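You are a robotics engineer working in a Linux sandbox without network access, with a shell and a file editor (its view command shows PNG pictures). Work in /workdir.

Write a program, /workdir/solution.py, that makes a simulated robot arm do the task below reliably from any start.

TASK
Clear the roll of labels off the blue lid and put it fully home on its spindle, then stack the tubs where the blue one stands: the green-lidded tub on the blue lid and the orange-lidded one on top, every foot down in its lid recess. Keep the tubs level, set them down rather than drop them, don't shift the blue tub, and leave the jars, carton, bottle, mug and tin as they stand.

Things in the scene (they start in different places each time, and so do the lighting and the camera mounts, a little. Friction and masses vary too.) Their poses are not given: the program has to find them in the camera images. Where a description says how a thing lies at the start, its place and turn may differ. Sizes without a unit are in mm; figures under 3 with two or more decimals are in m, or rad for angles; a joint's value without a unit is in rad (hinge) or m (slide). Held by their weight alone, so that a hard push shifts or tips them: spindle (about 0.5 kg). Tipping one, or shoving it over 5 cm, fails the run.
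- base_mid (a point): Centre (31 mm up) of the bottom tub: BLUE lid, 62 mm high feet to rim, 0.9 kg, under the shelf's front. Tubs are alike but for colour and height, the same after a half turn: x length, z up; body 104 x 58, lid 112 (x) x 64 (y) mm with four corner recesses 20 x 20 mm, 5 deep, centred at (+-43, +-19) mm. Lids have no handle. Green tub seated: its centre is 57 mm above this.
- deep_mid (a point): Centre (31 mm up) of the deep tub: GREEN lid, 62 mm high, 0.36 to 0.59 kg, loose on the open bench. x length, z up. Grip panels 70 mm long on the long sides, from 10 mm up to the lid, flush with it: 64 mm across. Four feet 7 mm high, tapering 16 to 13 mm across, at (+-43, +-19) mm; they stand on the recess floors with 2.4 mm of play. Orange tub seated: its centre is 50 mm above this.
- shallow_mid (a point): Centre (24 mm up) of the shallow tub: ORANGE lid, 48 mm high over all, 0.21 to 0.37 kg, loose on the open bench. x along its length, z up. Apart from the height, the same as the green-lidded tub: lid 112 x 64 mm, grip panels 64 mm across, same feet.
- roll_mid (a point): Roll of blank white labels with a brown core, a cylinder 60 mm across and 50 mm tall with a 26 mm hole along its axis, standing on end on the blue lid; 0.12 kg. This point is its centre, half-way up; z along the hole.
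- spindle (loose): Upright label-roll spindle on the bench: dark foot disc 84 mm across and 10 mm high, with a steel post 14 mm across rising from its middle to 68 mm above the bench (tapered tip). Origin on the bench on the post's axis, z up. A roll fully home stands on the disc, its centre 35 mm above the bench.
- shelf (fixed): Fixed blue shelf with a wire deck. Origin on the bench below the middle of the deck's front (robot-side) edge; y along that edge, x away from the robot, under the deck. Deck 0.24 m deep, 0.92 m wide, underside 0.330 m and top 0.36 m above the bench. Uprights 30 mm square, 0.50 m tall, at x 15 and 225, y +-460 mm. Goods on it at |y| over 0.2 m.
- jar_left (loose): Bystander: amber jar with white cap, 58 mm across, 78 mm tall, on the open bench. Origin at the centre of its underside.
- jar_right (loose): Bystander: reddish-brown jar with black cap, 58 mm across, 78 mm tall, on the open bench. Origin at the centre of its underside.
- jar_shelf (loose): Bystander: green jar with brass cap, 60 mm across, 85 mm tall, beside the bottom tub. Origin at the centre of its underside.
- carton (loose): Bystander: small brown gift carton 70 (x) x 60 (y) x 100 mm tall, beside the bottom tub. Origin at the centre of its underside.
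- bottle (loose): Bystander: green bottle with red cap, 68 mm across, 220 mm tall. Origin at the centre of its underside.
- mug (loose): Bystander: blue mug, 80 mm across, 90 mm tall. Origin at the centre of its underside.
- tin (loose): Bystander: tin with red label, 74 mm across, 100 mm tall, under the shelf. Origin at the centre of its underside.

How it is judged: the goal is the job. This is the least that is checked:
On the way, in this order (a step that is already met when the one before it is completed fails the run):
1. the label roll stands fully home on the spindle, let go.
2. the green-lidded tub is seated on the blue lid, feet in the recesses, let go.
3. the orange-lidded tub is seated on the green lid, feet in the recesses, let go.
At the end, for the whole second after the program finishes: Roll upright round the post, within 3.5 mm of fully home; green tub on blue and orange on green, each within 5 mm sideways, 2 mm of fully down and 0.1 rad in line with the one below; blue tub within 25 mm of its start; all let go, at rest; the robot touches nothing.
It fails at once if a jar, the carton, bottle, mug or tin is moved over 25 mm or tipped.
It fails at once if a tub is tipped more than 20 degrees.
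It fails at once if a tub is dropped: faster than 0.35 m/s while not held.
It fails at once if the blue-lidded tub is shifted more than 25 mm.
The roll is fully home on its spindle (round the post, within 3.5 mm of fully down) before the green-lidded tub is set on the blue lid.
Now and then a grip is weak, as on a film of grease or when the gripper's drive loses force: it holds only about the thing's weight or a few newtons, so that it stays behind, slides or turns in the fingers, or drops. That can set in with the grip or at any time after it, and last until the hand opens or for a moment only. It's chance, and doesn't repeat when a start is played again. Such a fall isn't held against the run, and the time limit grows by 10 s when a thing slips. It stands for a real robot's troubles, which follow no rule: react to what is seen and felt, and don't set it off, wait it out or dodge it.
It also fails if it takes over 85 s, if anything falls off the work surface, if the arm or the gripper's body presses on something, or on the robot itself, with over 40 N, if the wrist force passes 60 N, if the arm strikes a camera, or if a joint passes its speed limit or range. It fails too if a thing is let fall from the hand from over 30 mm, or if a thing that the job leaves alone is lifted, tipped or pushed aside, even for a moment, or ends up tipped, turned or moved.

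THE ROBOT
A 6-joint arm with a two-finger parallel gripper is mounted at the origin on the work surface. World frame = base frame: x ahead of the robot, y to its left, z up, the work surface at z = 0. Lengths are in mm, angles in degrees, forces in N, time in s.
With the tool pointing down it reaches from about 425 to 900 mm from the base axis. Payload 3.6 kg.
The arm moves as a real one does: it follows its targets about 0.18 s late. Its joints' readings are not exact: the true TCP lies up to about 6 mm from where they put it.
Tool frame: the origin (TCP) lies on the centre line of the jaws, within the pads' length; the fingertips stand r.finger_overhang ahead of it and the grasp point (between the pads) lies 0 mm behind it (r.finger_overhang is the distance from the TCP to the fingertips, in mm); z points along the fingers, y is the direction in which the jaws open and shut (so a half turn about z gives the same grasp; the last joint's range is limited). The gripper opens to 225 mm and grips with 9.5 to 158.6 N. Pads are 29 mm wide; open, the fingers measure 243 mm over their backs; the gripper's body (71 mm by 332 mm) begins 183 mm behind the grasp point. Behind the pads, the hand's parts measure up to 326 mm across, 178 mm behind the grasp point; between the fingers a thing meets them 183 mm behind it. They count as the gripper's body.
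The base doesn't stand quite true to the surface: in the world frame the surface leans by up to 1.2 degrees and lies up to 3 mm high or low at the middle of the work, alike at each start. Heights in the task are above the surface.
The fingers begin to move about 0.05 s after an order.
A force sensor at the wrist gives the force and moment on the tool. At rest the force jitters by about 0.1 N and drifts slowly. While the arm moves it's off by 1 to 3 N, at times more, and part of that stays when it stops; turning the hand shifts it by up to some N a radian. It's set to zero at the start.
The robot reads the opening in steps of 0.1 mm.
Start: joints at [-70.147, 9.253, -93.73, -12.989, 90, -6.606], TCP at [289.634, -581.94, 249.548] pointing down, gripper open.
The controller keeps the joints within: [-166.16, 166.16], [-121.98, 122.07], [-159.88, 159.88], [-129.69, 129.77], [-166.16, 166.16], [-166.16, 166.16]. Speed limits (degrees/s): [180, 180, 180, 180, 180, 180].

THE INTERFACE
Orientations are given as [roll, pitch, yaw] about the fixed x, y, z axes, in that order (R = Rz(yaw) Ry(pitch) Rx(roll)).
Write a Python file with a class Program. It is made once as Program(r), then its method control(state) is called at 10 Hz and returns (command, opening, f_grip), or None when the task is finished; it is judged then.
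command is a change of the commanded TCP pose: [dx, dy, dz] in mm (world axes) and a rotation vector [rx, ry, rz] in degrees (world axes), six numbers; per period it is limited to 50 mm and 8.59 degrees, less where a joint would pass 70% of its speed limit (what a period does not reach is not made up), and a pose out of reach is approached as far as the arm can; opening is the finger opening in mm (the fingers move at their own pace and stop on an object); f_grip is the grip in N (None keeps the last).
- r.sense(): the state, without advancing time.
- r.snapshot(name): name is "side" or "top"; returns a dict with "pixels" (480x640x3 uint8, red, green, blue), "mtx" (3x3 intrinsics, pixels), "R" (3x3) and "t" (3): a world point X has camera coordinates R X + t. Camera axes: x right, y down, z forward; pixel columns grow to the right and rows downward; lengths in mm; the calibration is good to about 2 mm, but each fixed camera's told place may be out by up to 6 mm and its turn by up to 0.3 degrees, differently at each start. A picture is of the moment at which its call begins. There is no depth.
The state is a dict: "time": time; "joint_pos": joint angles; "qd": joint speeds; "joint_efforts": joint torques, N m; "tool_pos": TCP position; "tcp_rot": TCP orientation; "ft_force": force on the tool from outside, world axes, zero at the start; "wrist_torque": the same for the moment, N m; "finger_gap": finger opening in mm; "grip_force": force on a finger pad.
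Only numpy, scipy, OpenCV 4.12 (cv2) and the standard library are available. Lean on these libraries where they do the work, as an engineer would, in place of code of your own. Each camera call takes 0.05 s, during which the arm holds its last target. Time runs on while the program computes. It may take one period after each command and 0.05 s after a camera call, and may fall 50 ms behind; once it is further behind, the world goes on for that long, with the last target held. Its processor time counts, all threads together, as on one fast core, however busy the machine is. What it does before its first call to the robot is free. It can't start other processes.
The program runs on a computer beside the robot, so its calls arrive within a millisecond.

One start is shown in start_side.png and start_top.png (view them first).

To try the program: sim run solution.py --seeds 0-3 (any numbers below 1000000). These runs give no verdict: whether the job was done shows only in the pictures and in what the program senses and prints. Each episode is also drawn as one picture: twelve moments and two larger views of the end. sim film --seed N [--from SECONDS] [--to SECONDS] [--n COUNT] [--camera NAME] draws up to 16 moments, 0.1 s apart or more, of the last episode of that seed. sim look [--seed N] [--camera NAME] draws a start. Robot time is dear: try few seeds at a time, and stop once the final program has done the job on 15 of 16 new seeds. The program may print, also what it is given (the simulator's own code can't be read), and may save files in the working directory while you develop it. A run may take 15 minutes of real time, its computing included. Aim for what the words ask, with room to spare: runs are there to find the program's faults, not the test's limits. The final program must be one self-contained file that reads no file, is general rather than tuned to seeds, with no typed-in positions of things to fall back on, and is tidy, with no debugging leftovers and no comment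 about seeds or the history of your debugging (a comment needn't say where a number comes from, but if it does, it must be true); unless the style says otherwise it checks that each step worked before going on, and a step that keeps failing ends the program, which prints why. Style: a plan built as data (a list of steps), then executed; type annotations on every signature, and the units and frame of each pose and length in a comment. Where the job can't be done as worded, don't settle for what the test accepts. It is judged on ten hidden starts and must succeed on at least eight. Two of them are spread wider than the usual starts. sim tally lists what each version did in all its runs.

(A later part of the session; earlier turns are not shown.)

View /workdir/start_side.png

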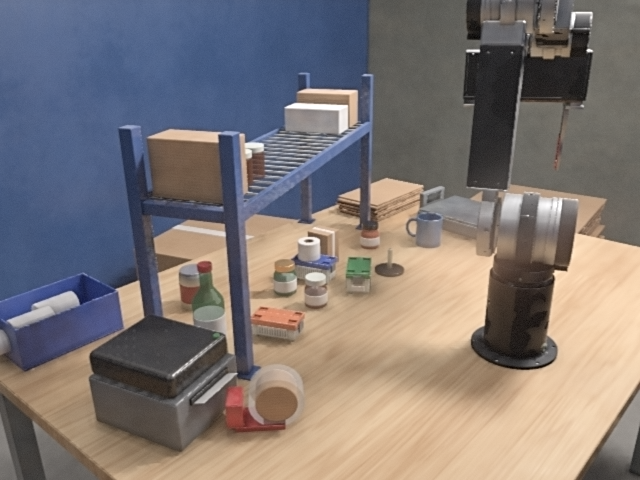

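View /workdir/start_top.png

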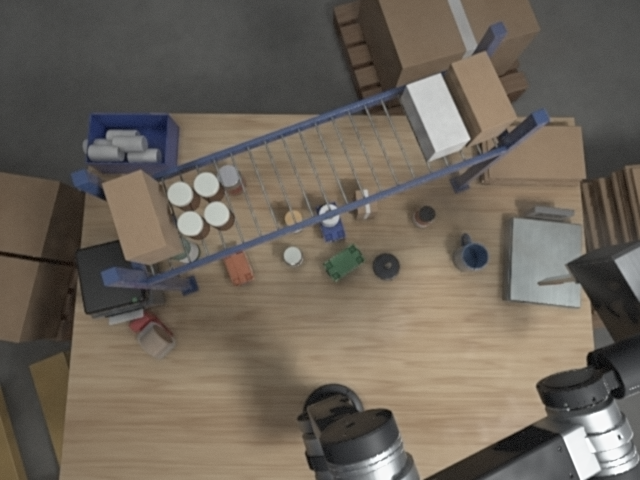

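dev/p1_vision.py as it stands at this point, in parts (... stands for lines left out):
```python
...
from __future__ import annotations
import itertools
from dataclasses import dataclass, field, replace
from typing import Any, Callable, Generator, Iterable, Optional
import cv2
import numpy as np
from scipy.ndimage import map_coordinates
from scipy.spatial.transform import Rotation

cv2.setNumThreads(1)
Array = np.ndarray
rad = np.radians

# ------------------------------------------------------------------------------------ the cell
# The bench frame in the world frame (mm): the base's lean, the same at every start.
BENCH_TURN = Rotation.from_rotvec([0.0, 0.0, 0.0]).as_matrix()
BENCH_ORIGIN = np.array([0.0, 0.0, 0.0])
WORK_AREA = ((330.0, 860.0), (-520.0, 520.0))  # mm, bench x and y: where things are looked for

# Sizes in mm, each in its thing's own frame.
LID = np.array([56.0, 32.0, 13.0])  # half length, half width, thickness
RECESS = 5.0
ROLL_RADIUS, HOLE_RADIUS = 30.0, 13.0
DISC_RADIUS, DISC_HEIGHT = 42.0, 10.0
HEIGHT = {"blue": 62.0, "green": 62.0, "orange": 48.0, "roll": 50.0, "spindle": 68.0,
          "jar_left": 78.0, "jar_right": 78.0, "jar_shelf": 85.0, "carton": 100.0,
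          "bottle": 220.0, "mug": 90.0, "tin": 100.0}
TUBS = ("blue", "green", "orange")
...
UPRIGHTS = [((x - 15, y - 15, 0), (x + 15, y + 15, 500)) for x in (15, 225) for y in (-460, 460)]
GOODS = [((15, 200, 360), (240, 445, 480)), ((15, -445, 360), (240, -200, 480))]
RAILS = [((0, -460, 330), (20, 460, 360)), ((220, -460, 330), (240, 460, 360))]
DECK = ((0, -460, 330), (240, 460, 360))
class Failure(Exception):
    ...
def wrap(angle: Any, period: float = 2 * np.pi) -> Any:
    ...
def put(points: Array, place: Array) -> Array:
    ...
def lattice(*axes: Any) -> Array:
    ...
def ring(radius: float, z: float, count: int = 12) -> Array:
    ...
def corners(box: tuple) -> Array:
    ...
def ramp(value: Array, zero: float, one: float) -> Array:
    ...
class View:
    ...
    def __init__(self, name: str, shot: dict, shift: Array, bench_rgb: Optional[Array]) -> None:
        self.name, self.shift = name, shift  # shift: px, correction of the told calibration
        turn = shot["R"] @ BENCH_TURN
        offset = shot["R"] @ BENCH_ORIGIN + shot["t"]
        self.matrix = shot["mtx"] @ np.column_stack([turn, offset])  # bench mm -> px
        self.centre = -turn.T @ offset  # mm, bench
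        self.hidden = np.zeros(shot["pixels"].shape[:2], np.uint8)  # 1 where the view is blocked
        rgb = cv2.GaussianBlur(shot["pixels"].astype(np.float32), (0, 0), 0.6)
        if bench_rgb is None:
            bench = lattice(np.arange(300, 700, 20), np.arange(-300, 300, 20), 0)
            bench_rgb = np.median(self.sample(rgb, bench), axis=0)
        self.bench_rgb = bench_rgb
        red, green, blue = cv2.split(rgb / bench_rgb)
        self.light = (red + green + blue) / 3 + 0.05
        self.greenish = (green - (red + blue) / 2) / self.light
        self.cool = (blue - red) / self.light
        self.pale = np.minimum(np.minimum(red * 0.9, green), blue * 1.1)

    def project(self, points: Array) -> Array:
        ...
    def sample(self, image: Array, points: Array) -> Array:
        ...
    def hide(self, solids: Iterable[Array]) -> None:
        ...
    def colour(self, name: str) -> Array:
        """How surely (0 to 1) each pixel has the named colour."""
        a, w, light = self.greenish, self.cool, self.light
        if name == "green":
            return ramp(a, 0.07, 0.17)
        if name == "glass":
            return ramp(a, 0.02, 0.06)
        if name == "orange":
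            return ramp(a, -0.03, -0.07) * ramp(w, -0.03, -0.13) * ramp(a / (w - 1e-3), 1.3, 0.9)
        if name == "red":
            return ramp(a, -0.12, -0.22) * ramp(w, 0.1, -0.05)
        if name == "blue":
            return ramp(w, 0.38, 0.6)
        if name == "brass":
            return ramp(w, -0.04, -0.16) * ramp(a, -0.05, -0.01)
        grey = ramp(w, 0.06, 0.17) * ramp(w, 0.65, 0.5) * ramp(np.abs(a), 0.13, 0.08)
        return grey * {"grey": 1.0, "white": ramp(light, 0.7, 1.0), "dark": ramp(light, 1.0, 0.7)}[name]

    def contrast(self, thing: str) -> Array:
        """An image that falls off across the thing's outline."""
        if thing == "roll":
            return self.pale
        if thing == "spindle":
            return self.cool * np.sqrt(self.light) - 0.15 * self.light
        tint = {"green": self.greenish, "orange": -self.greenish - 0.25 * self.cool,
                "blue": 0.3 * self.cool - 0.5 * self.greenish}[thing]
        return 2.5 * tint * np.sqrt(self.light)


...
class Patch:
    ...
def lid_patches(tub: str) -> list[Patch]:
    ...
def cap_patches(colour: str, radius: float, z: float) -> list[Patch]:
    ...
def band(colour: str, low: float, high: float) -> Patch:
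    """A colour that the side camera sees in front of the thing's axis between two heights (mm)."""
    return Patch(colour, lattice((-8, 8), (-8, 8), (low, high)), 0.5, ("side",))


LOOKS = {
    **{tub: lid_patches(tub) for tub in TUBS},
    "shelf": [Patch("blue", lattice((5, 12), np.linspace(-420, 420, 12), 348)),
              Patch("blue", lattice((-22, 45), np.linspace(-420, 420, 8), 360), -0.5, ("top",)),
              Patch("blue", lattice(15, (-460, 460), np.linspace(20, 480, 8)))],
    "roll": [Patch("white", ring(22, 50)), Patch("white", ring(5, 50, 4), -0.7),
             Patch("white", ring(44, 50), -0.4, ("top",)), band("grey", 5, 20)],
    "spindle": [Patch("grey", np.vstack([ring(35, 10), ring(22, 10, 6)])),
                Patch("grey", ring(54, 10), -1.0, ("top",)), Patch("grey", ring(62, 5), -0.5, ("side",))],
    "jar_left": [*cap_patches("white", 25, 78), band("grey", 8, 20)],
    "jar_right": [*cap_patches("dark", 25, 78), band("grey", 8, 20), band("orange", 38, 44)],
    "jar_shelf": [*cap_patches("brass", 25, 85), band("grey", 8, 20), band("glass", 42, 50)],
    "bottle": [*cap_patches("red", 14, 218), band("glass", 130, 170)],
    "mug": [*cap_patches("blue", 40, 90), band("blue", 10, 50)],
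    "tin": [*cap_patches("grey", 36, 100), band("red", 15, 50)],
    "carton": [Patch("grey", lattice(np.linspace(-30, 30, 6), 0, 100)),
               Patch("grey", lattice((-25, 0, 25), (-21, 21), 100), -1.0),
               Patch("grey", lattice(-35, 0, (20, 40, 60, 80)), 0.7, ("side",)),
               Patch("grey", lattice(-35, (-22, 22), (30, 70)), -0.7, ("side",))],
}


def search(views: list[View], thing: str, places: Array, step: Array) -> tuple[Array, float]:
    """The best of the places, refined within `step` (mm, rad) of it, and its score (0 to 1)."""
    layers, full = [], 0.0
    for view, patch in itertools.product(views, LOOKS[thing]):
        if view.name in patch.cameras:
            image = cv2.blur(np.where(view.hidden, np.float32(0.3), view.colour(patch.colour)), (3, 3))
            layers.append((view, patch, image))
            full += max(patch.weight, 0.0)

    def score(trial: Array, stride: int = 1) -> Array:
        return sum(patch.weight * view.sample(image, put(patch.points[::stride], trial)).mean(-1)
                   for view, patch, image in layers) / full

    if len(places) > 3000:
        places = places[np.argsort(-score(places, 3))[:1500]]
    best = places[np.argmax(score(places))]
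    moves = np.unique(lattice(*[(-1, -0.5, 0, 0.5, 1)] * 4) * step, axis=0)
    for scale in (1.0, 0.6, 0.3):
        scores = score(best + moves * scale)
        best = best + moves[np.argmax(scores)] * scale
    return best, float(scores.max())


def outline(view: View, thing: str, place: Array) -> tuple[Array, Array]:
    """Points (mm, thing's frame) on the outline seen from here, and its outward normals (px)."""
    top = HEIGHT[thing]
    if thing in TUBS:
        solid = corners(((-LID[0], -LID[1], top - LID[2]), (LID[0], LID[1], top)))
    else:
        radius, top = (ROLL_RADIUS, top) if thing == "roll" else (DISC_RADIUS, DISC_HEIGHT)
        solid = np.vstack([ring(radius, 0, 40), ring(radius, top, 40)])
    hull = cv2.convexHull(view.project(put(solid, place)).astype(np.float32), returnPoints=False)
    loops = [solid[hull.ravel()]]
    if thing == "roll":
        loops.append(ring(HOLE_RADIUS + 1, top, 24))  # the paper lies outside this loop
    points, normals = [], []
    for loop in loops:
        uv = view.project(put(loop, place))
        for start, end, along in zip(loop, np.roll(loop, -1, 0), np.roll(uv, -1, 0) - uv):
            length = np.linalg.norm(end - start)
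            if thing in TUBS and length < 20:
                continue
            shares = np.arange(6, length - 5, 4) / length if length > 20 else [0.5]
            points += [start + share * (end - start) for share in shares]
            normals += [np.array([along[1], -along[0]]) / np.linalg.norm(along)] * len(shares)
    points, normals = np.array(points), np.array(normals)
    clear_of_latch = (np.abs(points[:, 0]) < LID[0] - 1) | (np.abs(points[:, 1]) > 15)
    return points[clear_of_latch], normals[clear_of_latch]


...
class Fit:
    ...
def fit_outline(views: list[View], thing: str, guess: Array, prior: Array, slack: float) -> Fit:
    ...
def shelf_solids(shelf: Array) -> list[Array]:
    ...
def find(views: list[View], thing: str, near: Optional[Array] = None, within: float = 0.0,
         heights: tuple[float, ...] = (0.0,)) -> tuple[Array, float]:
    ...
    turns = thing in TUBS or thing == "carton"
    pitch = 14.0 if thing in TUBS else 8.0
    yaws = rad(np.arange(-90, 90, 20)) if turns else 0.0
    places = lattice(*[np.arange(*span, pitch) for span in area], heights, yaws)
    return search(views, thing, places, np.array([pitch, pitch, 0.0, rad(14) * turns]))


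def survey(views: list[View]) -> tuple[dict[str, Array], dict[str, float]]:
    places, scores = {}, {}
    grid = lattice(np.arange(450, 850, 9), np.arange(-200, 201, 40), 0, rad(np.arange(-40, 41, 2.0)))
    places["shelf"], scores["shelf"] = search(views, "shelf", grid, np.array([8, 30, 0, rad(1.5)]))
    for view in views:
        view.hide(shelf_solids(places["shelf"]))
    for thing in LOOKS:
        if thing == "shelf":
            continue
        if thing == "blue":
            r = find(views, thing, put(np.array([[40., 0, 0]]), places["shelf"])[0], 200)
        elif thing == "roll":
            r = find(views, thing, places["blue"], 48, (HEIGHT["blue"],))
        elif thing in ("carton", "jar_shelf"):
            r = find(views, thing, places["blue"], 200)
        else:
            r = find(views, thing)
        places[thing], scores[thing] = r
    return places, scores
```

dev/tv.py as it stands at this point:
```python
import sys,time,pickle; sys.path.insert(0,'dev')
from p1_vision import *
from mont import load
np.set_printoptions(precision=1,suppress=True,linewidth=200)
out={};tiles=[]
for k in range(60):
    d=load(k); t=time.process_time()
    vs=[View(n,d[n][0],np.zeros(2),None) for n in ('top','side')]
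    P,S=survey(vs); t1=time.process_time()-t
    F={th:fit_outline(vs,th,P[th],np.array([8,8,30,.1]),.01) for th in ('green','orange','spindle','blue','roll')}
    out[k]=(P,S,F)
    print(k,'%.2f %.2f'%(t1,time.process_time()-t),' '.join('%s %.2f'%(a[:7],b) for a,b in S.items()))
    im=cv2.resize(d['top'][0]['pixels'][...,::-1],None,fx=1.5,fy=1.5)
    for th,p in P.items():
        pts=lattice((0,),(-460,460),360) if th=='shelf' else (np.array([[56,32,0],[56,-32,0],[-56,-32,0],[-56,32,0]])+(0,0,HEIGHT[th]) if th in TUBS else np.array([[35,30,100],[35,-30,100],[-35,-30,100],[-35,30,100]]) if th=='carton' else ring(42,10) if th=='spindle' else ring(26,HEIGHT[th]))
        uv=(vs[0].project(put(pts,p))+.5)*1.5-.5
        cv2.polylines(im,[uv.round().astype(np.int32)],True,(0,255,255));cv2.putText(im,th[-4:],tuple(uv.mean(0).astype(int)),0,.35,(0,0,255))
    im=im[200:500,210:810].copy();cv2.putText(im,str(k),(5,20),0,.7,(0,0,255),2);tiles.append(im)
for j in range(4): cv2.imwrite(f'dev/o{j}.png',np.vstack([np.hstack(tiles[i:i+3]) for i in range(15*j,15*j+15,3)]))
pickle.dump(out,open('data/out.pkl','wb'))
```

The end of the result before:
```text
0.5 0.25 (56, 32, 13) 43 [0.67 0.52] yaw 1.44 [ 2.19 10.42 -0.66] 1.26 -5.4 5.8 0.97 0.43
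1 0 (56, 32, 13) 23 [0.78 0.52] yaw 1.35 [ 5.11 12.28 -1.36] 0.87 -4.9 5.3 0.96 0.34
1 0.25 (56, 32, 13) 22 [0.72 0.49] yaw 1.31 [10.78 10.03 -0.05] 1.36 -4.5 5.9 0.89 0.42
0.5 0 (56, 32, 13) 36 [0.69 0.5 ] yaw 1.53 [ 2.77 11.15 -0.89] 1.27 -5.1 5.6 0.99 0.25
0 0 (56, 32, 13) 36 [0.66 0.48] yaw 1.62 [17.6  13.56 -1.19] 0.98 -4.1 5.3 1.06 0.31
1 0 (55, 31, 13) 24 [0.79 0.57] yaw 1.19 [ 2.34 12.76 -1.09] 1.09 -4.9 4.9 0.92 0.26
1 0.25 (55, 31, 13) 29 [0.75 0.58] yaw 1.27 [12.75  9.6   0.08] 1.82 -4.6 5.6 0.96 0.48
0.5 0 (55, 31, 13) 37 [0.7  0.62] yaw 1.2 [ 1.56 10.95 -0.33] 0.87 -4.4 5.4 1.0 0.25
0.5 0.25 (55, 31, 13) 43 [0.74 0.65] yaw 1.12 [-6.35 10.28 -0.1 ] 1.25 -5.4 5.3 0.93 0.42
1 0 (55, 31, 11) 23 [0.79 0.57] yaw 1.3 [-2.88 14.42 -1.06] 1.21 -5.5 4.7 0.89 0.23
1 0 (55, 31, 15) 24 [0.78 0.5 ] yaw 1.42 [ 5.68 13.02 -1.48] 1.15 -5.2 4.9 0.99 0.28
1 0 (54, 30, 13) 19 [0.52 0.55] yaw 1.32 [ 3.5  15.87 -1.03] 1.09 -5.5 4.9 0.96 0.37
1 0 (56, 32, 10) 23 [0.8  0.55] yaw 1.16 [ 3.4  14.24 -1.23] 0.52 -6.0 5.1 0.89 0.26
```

```bash
cd /workdir; python3 - <<'E'
import re
s=open('dev/p1_vision.py').read()
s=s.replace('Rotation.from_rotvec([0.0, 0.0, 0.0])','Rotation.from_rotvec([0.011, -0.003, 0.0])').replace('BENCH_ORIGIN = np.array([0.0, 0.0, 0.0])','BENCH_ORIGIN = np.array([0.0, 0.0, -4.5])')
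s=s.replace('LID = np.array([56.0, 32.0, 13.0])  # half length, half width, thickness','LID = np.array([55.3, 31.3, 12.5])  # the bevelled lid as it shows: half length, half width, depth')
s=s.replace('''        red, green, blue = cv2.split(rgb / bench_rgb)
        self.light = (red + green + blue) / 3 + 0.05
        self.greenish = (green - (red + blue) / 2) / self.light
        self.cool = (blue - red) / self.light
''','''        red, green, blue = cv2.split(rgb / bench_rgb)
        haze = float(np.clip(0.33 * bench_rgb.mean() / (bench_rgb[0] - bench_rgb[2]), 0.8, 2.0))
        self.light = (red + green + blue) / 3 + 0.05
        self.greenish = haze * (green - (red + blue) / 2) / self.light
        self.cool = haze * (blue - red) / self.light
''')
s=s.replace('''        if name == "blue":
            return ramp(w, 0.38, 0.6)
''','''        if name == "blue":
            return ramp(w, 0.38, 0.6)
        if name == "paint":
            return ramp(w, 0.15, 0.7)
''')
s=s.replace('''return self.cool * np.sqrt(self.light) - 0.15 * self.light''','''return (self.cool - 0.7) * self.light''')
s=s.replace('''tint = {"green": self.greenish, "orange": -self.greenish - 0.25 * self.cool,''','''tint = {"green": self.greenish, "orange": -1.5 * self.greenish - 0.3 * self.cool,''')
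s=s.replace('''Patch("blue", lattice((5, 12), np.linspace(-420, 420, 12), 348)),
              Patch("blue", lattice((-22, 45), np.linspace(-420, 420, 8), 360), -0.5, ("top",)),
              Patch("blue", lattice(15, (-460, 460), np.linspace(20, 480, 8)))],''','''Patch("paint", lattice((2, 12), np.linspace(-400, 400, 14), 352), 1.0, ("top",)),
              Patch("paint", lattice((-26, 38), np.linspace(-400, 400, 10), 360), -0.8, ("top",)),
              Patch("paint", lattice(15, (-460, 460), np.linspace(15, 300, 6)), 0.5)],''')
s=s.replace('''    "roll": [Patch("white", ring(22, 50)), Patch("white", ring(5, 50, 4), -0.7),
             Patch("white", ring(44, 50), -0.4, ("top",)), band("grey", 5, 20)],''','''    "roll": [Patch("white", ring(22, 50)), Patch("white", ring(5, 50, 4), -0.7),
             Patch("white", ring(44, 50), -0.4, ("top",)), band("grey", 5, 20)],''')
a=s.index('def search(');b=s.index('def outline(')
s=s[:a]+'''def search(views: list[View], thing: str, places: Array, step: Array) -> tuple[Array, float]:
    """The best of the places, refined within `step` (mm, rad) of it, and its score (0 to 1)."""
    layers, full = [], 0.0
    for view in views:
        patches = [patch for patch in LOOKS[thing] if view.name in patch.cameras]
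        images = {colour: cv2.blur(np.where(view.hidden, np.float32(0.15), view.colour(colour)), (3, 3))
                  for colour in {patch.colour for patch in patches}}
        layers += [(view, patch, images[patch.colour]) for patch in patches]
        full += sum(max(patch.weight, 0.0) for patch in patches)

    def score(trial: Array) -> Array:
        return sum(patch.weight * view.sample(image, put(patch.points, trial)).mean(-1)
                   for view, patch, image in layers) / full

    moves = np.unique(lattice(*[(-1, -0.5, 0, 0.5, 1)] * 4) * step, axis=0)
    best = places[np.argsort(-score(places))[:5]]
    for scale in (1.0, 0.6, 0.3):
        trials = (best[:, None] + moves * scale).reshape(-1, 4)
        scores = score(trials)
        best = trials[[np.argmax(scores)]]
    return best[0], float(scores.max())


'''+s[b:]
a=s.index('def survey(')
s=s[:a]+'''def solid_of(thing: str, place: Array) -> Array:
    """Corners (mm, bench) of a convex solid the size of the thing."""
    top = HEIGHT[thing]
    if thing in TUBS:
        return put(corners(((-56, -32, 0), (56, 32, top))), place)
    if thing == "carton":
        return put(corners(((-35, -30, 0), (35, 30, top))), place)
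    radius = RADIUS[thing]
    rings = {"bottle": [(radius, 0), (radius, 135), (16, top)],
             "spindle": [(radius, 0), (radius, DISC_HEIGHT)]}.get(thing, [(radius, 0), (radius, top)])
    return put(np.vstack([ring(r, z) for r, z in rings]), place)


def survey(views: list[View]) -> tuple[dict[str, Array], dict[str, float]]:
    places, scores = {}, {}
    top, side = views
    grid = lattice(np.arange(420, 850, 9), np.arange(-200, 201, 40), 0, rad(np.arange(-40, 41, 2.0)))
    places["shelf"], scores["shelf"] = search(views, "shelf", grid, np.array([8, 30, 0, rad(1.5)]))
    for view in views:
        view.hide(shelf_solids(places["shelf"]))
    fits = []
    for tub in ("green", "orange"):
        place, scores[tub] = find(views, tub)
        alone = [fit_outline([view], tub, search([view], tub, place[None], np.array([10, 10, 0, .1]))[0], np.array([15, 15, .01, .15]), .01) for view in views]
        places[tub] = alone[0].place
        mid = np.array([[0, 0, HEIGHT[tub]]])
        fits.append((side.project(put(mid, alone[1].place))[0] - side.project(put(mid, alone[0].place))[0], min(alone[0].support["top"], alone[1].support["side"]) ** 4))
    side.shift = np.average([f[0] for f in fits], 0, [f[1] + 1e-9 for f in fits])
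    print(side.shift, fits[0][0], fits[1][0], end=' ')
    for thing in ("green", "orange", "roll", "blue", "bottle", "mug", "jar_left", "spindle", "jar_right", "jar_shelf", "tin", "carton"):
        if thing == "blue":
            r = find(views, thing, places["roll"], 42)
        elif thing == "roll":
            r = find(views, thing, put(np.array([[40., 0, 0]]), places["shelf"])[0], 200, (HEIGHT["blue"],))
        elif thing in ("carton", "jar_shelf"):
            r = find(views, thing, places["blue"], 180)
        elif thing in TUBS:
            r = places[thing], scores[thing]
        else:
            r = find(views, thing)
        places[thing], scores[thing] = r
        for view in views:
            view.hide([solid_of(thing, places[thing])])
    return places, scores
'''
s=s.replace('TUBS = (','RADIUS = {"roll": 30.0, "spindle": 42.0, "jar_left": 29.0, "jar_right": 29.0, "jar_shelf": 30.0,\n          "bottle": 34.0, "mug": 40.0, "tin": 37.0}\nTUBS = (')
open('dev/p1_vision.py','w').write(s)
s=open('dev/tv.py').read()
s=s.replace("    F={th:fit_outline(vs,th,P[th],np.array([8,8,30,.1]),.01) for th in ('green','orange','spindle','blue','roll')}","    F={}")
s=s.replace("a[:7]","a[-4:]")
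open('dev/tv.py','w').write(s)
E
export OMP_NUM_THREADS=1 OPENBLAS_NUM_THREADS=1; python3 dev/tv.py
```

View /workdir/dev/o2.png

View /workdir/dev/o3.png

```text
[-0.3  4. ] [-0.1  4.1] [-1.3  3.9] 0 0.59 0.59 helf 0.78 reen 0.72 ange 0.51 roll 0.88 blue 0.45 ttle 0.89 mug 0.86 left 0.90 ndle 0.84 ight 0.68 helf 0.64 tin 0.63 rton 0.40
[1.6 0.9] [1.6 0.9] [1.7 0.9] 1 0.58 0.58 helf 0.74 reen 0.97 ange 0.91 roll 0.86 blue 0.47 ttle 0.97 mug 0.78 left 0.99 ndle 0.54 ight 0.75 helf 0.77 tin 0.64 rton 0.78
[-0.8 -0.1] [-0.6 -0.5] [-0.9  0.3] 2 0.56 0.56 helf 0.56 reen 0.96 ange 0.92 roll 0.96 blue 0.45 ttle 0.77 mug 0.80 left 0.99 ndle 0.79 ight 0.65 helf 0.52 tin 0.72 rton 0.64
[-2.   0.5] [-1.7  0.6] [-2.2  0.4] 3 0.56 0.56 helf 0.77 reen 0.96 ange 0.96 roll 0.89 blue 0.42 ttle 0.94 mug 0.93 left 1.00 ndle 0.74 ight 0.70 helf 0.59 tin 0.74 rton 0.72
[-2.9 -0.6] [-2.8 -0.4] [-2.9 -0.6] 4 0.59 0.59 helf 0.62 reen 0.99 ange 0.98 roll 0.85 blue 0.43 ttle 0.84 mug 0.76 left 0.94 ndle 0.76 ight 0.73 helf 0.49 tin 0.61 rton 0.81
[-0.6  2.4] [-0.7  2.7] [-0.5  2.3] 5 0.57 0.57 helf 0.69 reen 0.85 ange 0.76 roll 0.85 blue 0.38 ttle 0.92 mug 0.68 left 0.94 ndle 0.76 ight 0.72 helf 0.59 tin 0.63 rton 0.67
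[-0.1 -1.1] [-0.1 -1.1] [9.4 0.1] 6 0.51 0.51 helf 0.58 reen 1.00 ange 0.50 roll 0.85 blue 0.41 ttle 0.94 mug 0.61 left 0.71 ndle 0.67 ight 0.59 helf 0.77 tin 0.64 rton 0.56
[ 1.1 -0.9] [ 1. -1.] [ 1.2 -0.6] 7 0.50 0.50 helf 0.60 reen 0.98 ange 0.86 roll 0.91 blue 0.24 ttle 0.91 mug 0.55 left 0.91 ndle 0.58 ight 0.58 helf 0.54 tin 0.63 rton 0.61
[-3.   0.8] [-2.6  0.6] [-3.5  1. ] 8 0.51 0.51 helf 0.49 reen 0.73 ange 0.71 roll 0.91 blue 0.44 ttle 0.82 mug 0.47 left 0.96 ndle 0.59 ight 0.55 helf 0.24 tin 0.78 rton 0.38
[-0.4  6.2] [-0.6  6.6] [-0.1  5.6] 9 0.50 0.50 helf 0.70 reen 0.72 ange 0.68 roll 0.84 blue 0.41 ttle 0.78 mug 0.67 left 0.69 ndle 0.58 ight 0.71 helf 0.54 tin 0.68 rton 0.36
[-4.9 -1.7] [-4.9 -1.5] [-4.9 -2.1] 10 0.51 0.51 helf 0.67 reen 0.92 ange 0.95 roll 0.88 blue 0.42 ttle 0.84 mug 0.66 left 0.60 ndle 0.54 ight 0.50 helf 0.24 tin 0.61 rton 0.52
[-1.7 -1.1] [-1.7 -1.1] [-1.6 -1.2] 11 0.49 0.49 helf 0.58 reen 0.99 ange 0.98 roll 0.60 blue 0.44 ttle 0.61 mug 0.77 left 0.76 ndle 0.92 ight 0.66 helf 0.43 tin 0.64 rton 0.50
[-3.5  1.4] [-3.6  1.5] [-3.2  1.1] 12 0.51 0.51 helf 0.72 reen 0.90 ange 0.82 roll 0.87 blue 0.41 ttle 0.90 mug 0.59 left 0.96 ndle 0.44 ight 0.62 helf 0.61 tin 0.68 rton 0.40
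[2.7 2.7] [2.7 2.7] [3.7 2. ] 13 0.55 0.55 helf 0.57 reen 0.82 ange 0.80 roll 0.75 blue 0.45 ttle 0.67 mug 0.75 left 0.79 ndle 0.85 ight 0.56 helf 0.65 tin 0.64 rton 0.66
[-0.8 -0.5] [-0.7 -0.4] [-0.8 -0.5] 14 0.57 0.57 helf 0.55 reen 0.95 ange 0.94 roll 0.79 blue 0.43 ttle 0.84 mug 0.64 left 0.81 ndle 0.95 ight 0.52 helf 0.45 tin 0.64 rton 0.56
[-0.9  1.1] [-0.7 -0.3] [-0.9  1.1] 15 0.57 0.57 helf 0.52 reen 0.61 ange 0.89 roll 0.62 blue 0.42 ttle 0.79 mug 0.60 left 0.79 ndle 0.81 ight 0.54 helf 0.57 tin 0.63 rton 0.42
[-2.2 -1.5] [-2.1 -1.6] [-2.3 -1.2] 16 0.55 0.55 helf 0.71 reen 0.99 ange 0.99 roll 0.83 blue 0.49 ttle 0.95 mug 0.60 left 0.84 ndle 0.72 ight 0.68 helf 0.52 tin 0.59 rton 0.38
[-0.1 -1.5] [-0.1 -1.5] [ 0.  -1.6] 17 0.54 0.54 helf 0.62 reen 0.99 ange 0.96 roll 0.84 blue 0.48 ttle 0.91 mug 0.77 left 0.80 ndle 0.76 ight 0.67 helf 0.73 tin 0.65 rton 0.70
[-0.5 -1.3] [-0.5 -1.5] [-0.6 -0.8] 18 0.54 0.54 helf 0.60 reen 1.00 ange 0.81 roll 0.79 blue 0.38 ttle 0.99 mug 0.52 left 0.68 ndle 0.46 ight 0.50 helf 0.58 tin 0.92 rton 0.42
[-0.2  2.1] [-0.1  2.1] [-0.2  2. ] 19 0.54 0.54 helf 0.74 reen 0.88 ange 0.87 roll 0.80 blue 0.50 ttle 0.97 mug 0.89 left 0.90 ndle 0.75 ight 0.50 helf 0.59 tin 0.86 rton 0.41
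[-3.5  0.2] [-4.   0.1] [-3.1  0.3] 20 0.55 0.55 helf 0.66 reen 0.90 ange 0.79 roll 0.87 blue 0.44 ttle 0.91 mug 0.60 left 0.95 ndle 0.81 ight 0.53 helf 0.59 tin 0.61 rton 0.47
[4.3 3.3] [4.7 3.5] [4.1 3.2] 21 0.58 0.58 helf 0.51 reen 0.77 ange 0.78 roll 0.82 blue 0.38 ttle 0.70 mug 0.75 left 0.44 ndle 0.81 ight 0.54 helf 0.28 tin 0.68 rton 0.72
[-0.3  0.6] [0.1 0.4] [-1.4  0.9] 22 0.53 0.53 helf 0.52 reen 0.97 ange 0.81 roll 0.86 blue 0.39 ttle 0.84 mug 0.59 left 0.73 ndle 0.65 ight 0.53 helf 0.68 tin 0.63 rton 0.51
[-1.5  2.4] [-1.4  3.3] [-1.5  2.3] 23 0.51 0.51 helf 0.57 reen 0.63 ange 0.79 roll 0.88 blue 0.42 ttle 0.55 mug 0.69 left 0.82 ndle 0.75 ight 0.70 helf 0.38 tin 0.65 rton 0.59
[-0.6 -2.2] [-0.6 -2.1] [-1.2 -2.7] 24 0.51 0.51 helf 0.64 reen 0.99 ange 0.98 roll 0.91 blue 0.42 ttle 0.62 mug 0.72 left 0.54 ndle 0.59 ight 0.65 helf 0.64 tin 0.89 rton 0.62
[0.4 0.2] [0.7 0.2] [-0.7  0.2] 25 0.52 0.52 helf 0.32 reen 0.64 ange 0.69 roll 0.70 blue 0.19 ttle 0.67 mug 0.52 left 0.74 ndle 0.72 ight 0.59 helf 0.46 tin 0.82 rton 0.40
[1.2 3. ] [1.2 3. ] [1.8 3.1] 26 0.59 0.59 helf 0.53 reen 0.82 ange 0.77 roll 0.96 blue 0.36 ttle 0.64 mug 0.75 left 0.65 ndle 0.91 ight 0.81 helf 0.36 tin 0.64 rton 0.63
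[-1.9 -1. ] [-1.8 -1.1] [-2.2 -1. ] 27 0.56 0.56 helf 0.64 reen 0.95 ange 0.87 roll 0.83 blue 0.38 ttle 0.92 mug 0.59 left 0.98 ndle 0.83 ight 0.67 helf 0.59 tin 0.63 rton 0.53
[0.8 4.1] [1.3 4.1] [-0.1  4.1] 28 0.56 0.56 helf 0.57 reen 0.71 ange 0.72 roll 0.86 blue 0.40 ttle 0.77 mug 0.75 left 0.92 ndle 0.76 ight 0.63 helf 0.56 tin 0.64 rton 0.59
[4.7 0.5] [5.4 0.3] [3.8 0.6] 29 0.58 0.58 helf 0.79 reen 0.85 ange 0.95 roll 0.81 blue 0.49 ttle 0.89 mug 0.76 left 0.97 ndle 0.65 ight 0.53 helf 0.62 tin 0.63 rton 0.62
[1.  1.7] [0.9 2. ] [1.1 1.5] 30 0.53 0.53 helf 0.53 reen 0.79 ange 0.81 roll 0.70 blue 0.42 ttle 0.79 mug 0.76 left 0.70 ndle 0.94 ight 0.51 helf 0.47 tin 0.64 rton 0.45
[-5.8 -1.1] [-5.5 -1.1] [-6.  -1.2] 31 0.53 0.53 helf 0.60 reen 0.90 ange 0.94 roll 0.91 blue 0.43 ttle 0.90 mug 0.60 left 0.84 ndle 0.69 ight 0.65 helf 0.40 tin 0.64 rton 0.63
[2.  3.4] [2.4 3.5] [1.1 3.4] 32 0.54 0.54 helf 0.75 reen 0.88 ange 0.74 roll 0.87 blue 0.39 ttle 0.77 mug 0.56 left 0.95 ndle 0.66 ight 0.62 helf 0.71 tin 0.64 rton 0.41
[-1.   0.8] [-1.4  0.9] [0.4 0.7] 33 0.57 0.57 helf 0.71 reen 0.94 ange 0.98 roll 0.86 blue 0.48 ttle 0.72 mug 0.83 left 0.82 ndle 0.75 ight 0.71 helf 0.26 tin 0.68 rton 0.58
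[1.7 1.4] [1.5 1.4] [1.8 1.4] 34 0.56 0.56 helf 0.37 reen 0.58 ange 0.79 roll 0.35 blue 0.11 ttle 0.70 mug 0.48 left 0.80 ndle 0.54 ight 0.66 helf 0.34 tin 0.63 rton 0.35
[0.9 3.6] [0.6 3.7] [1.8 3.4] 35 0.57 0.57 helf 0.65 reen 0.77 ange 0.69 roll 0.90 blue 0.50 ttle 0.87 mug 0.88 left 0.57 ndle 0.83 ight 0.73 helf 0.68 tin 0.63 rton 0.48
[-0.7 -0.5] [-0.7 -0.5] [-0.6  0. ] 36 0.57 0.57 helf 0.49 reen 0.95 ange 0.84 roll 0.84 blue 0.28 ttle 0.65 mug 0.58 left 0.85 ndle 0.70 ight 0.62 helf 0.40 tin 0.69 rton 0.44
[3.4 1.8] [-5.9  2. ] [3.4 1.8] 37 0.55 0.55 helf 0.56 reen 0.54 ange 0.68 roll 0.80 blue 0.30 ttle 0.56 mug 0.61 left 0.82 ndle 0.74 ight 0.64 helf 0.32 tin 0.62 rton 0.52
[-1.4 -1.5] [-1.4 -1.5] [-0.5 -1.8] 38 0.57 0.57 helf 0.69 reen 1.00 ange 0.56 roll 0.89 blue 0.39 ttle 0.97 mug 0.61 left 0.80 ndle 0.73 ight 0.60 helf 0.65 tin 0.70 rton 0.83
[-1.5 -1.2] [-1.7 -1.5] [-0.8 -0.3] 39 0.53 0.53 helf 0.54 reen 0.95 ange 0.88 roll 0.79 blue 0.40 ttle 0.80 mug 0.56 left 0.57 ndle 0.82 ight 0.66 helf 0.70 tin 0.62 rton 0.53
[-2.7 -1.1] [-3.2 -1.3] [-1.3 -0.6] 40 0.53 0.53 helf 0.67 reen 0.99 ange 0.94 roll 0.92 blue 0.44 ttle 0.91 mug 0.76 left 0.99 ndle 0.78 ight 0.52 helf 0.42 tin 0.72 rton 0.95
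[-0.4 -4.2] [-0.4 -4.2] [ 0.3 -3.7] 41 0.52 0.52 helf 0.31 reen 0.97 ange 0.89 roll 0.71 blue 0.26 ttle 0.88 mug 0.56 left 0.80 ndle 0.80 ight 0.68 helf 0.36 tin 0.63 rton 0.33
[-3.4  1.1] [-3.4  1.1] [-0.9  5.2] 42 0.52 0.52 helf 0.40 reen 0.88 ange 0.51 roll 0.85 blue 0.39 ttle 0.58 mug 0.61 left 0.87 ndle 0.71 ight 0.58 helf 0.32 tin 0.63 rton 0.36
[ 1.3 -1.3] [ 1.3 -1.3] [-1.7 -3.5] 43 0.53 0.53 helf 0.72 reen 1.00 ange 0.71 roll 0.87 blue 0.44 ttle 0.90 mug 0.74 left 0.97 ndle 0.73 ight 0.62 helf 0.63 tin 0.72 rton 0.54
[ 1.4 -0.7] [ 1.4 -0.7] [ 0.8 -0.4] 44 0.51 0.51 helf 0.62 reen 0.98 ange 0.98 roll 0.89 blue 0.26 ttle 0.59 mug 0.68 left 0.56 ndle 0.51 ight 0.62 helf 0.58 tin 0.64 rton 0.52
[-2.2  0.8] [-1.5  0.9] [-2.6  0.8] 45 0.53 0.53 helf 0.66 reen 0.82 ange 0.85 roll 0.82 blue 0.44 ttle 0.88 mug 0.61 left 0.97 ndle 0.73 ight 0.65 helf 0.51 tin 0.60 rton 0.41
[-4.5  1.5] [-4.1  1.4] [-4.9  1.6] 46 0.56 0.56 helf 0.73 reen 0.85 ange 0.91 roll 0.74 blue 0.44 ttle 0.96 mug 0.60 left 0.67 ndle 0.43 ight 0.55 helf 0.66 tin 0.64 rton 0.80
[3.1 2.2] [3.6 2.5] [2.8 1.9] 47 0.57 0.57 helf 0.50 reen 0.83 ange 0.80 roll 0.84 blue 0.46 ttle 0.87 mug 0.76 left 0.76 ndle 0.60 ight 0.56 helf 0.71 tin 0.65 rton 0.57
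[-1.5  0.7] [-1.4  0.4] [-1.9  1.9] 48 0.55 0.55 helf 0.67 reen 0.96 ange 0.95 roll 0.70 blue 0.50 ttle 0.64 mug 0.60 left 0.74 ndle 0.84 ight 0.74 helf 0.66 tin 0.64 rton 0.51
[-1.5  1.6] [-1.5  1.7] [-1.5  1.3] 49 0.54 0.54 helf 0.80 reen 0.90 ange 0.76 roll 0.86 blue 0.43 ttle 0.95 mug 0.61 left 0.60 ndle 0.77 ight 0.51 helf 0.71 tin 0.64 rton 0.53
[0.9 1.5] [0.5 1.8] [1.3 1.3] 50 0.53 0.53 helf 0.44 reen 0.85 ange 0.78 roll 0.70 blue 0.32 ttle 0.71 mug 0.58 left 0.87 ndle 0.73 ight 0.64 helf 0.37 tin 0.64 rton 0.49
[2.  1.3] [2.8 1.3] [0.8 1.3] 51 0.55 0.55 helf 0.71 reen 0.94 ange 0.91 roll 0.75 blue 0.50 ttle 0.97 mug 0.85 left 0.98 ndle 0.76 ight 0.60 helf 0.73 tin 0.68 rton 0.51
[ 1.2 -0.9] [ 1.1 -1.1] [ 1.3 -0.8] 52 0.57 0.57 helf 0.61 reen 0.98 ange 0.98 roll 0.84 blue 0.42 ttle 0.94 mug 0.66 left 0.81 ndle 0.74 ight 0.62 helf 0.44 tin 0.93 rton 0.69
[-1.3 -0.1] [-1.4 -0.1] [-1.   0.3] 53 0.53 0.53 helf 0.55 reen 1.00 ange 0.86 roll 0.69 blue 0.48 ttle 0.61 mug 0.63 left 0.62 ndle 0.69 ight 0.51 helf 0.66 tin 0.66 rton 0.47
[-3.9  0.2] [-3.7  0.2] [-4.3  0.4] 54 0.51 0.51 helf 0.76 reen 0.95 ange 0.89 roll 0.83 blue 0.41 ttle 0.93 mug 0.58 left 0.65 ndle 0.74 ight 0.62 helf 0.64 tin 0.63 rton 0.52
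[4.2 2.8] [3.5 2.8] [4.8 2.8] 55 0.51 0.51 helf 0.71 reen 0.79 ange 0.85 roll 0.81 blue 0.46 ttle 0.96 mug 0.79 left 0.65 ndle 0.39 ight 0.49 helf 0.74 tin 0.64 rton 0.73
[-0.7 -2.3] [-0.8 -2.6] [-0.6 -2.1] 56 0.55 0.55 helf 0.84 reen 1.00 ange 0.87 roll 0.82 blue 0.49 ttle 0.98 mug 0.94 left 0.99 ndle 0.79 ight 0.66 helf 0.72 tin 0.81 rton 0.43
[-0.3  1.3] [-0.5  1.3] [0.1 1.5] 57 0.57 0.57 helf 0.68 reen 0.89 ange 0.85 roll 0.86 blue 0.40 ttle 0.83 mug 0.61 left 0.66 ndle 0.67 ight 0.78 helf 0.64 tin 0.63 rton 0.68
[0.8 1. ] [0.5 1.1] [1.4 0.9] 58 0.58 0.58 helf 0.63 reen 0.97 ange 0.96 roll 0.92 blue 0.43 ttle 0.24 mug 0.75 left 0.94 ndle 0.74 ight 0.58 helf 0.46 tin 0.53 rton 0.31
[-2.5  1.3] [-3.3  1.3] [-2.1  1.3] 59 0.58 0.58 helf 0.63 reen 0.96 ange 0.92 roll 0.78 blue 0.38 ttle 0.94 mug 0.68 left 0.88 ndle 0.69 ight 0.57 helf 0.82 tin 0.65 rton 0.47
```

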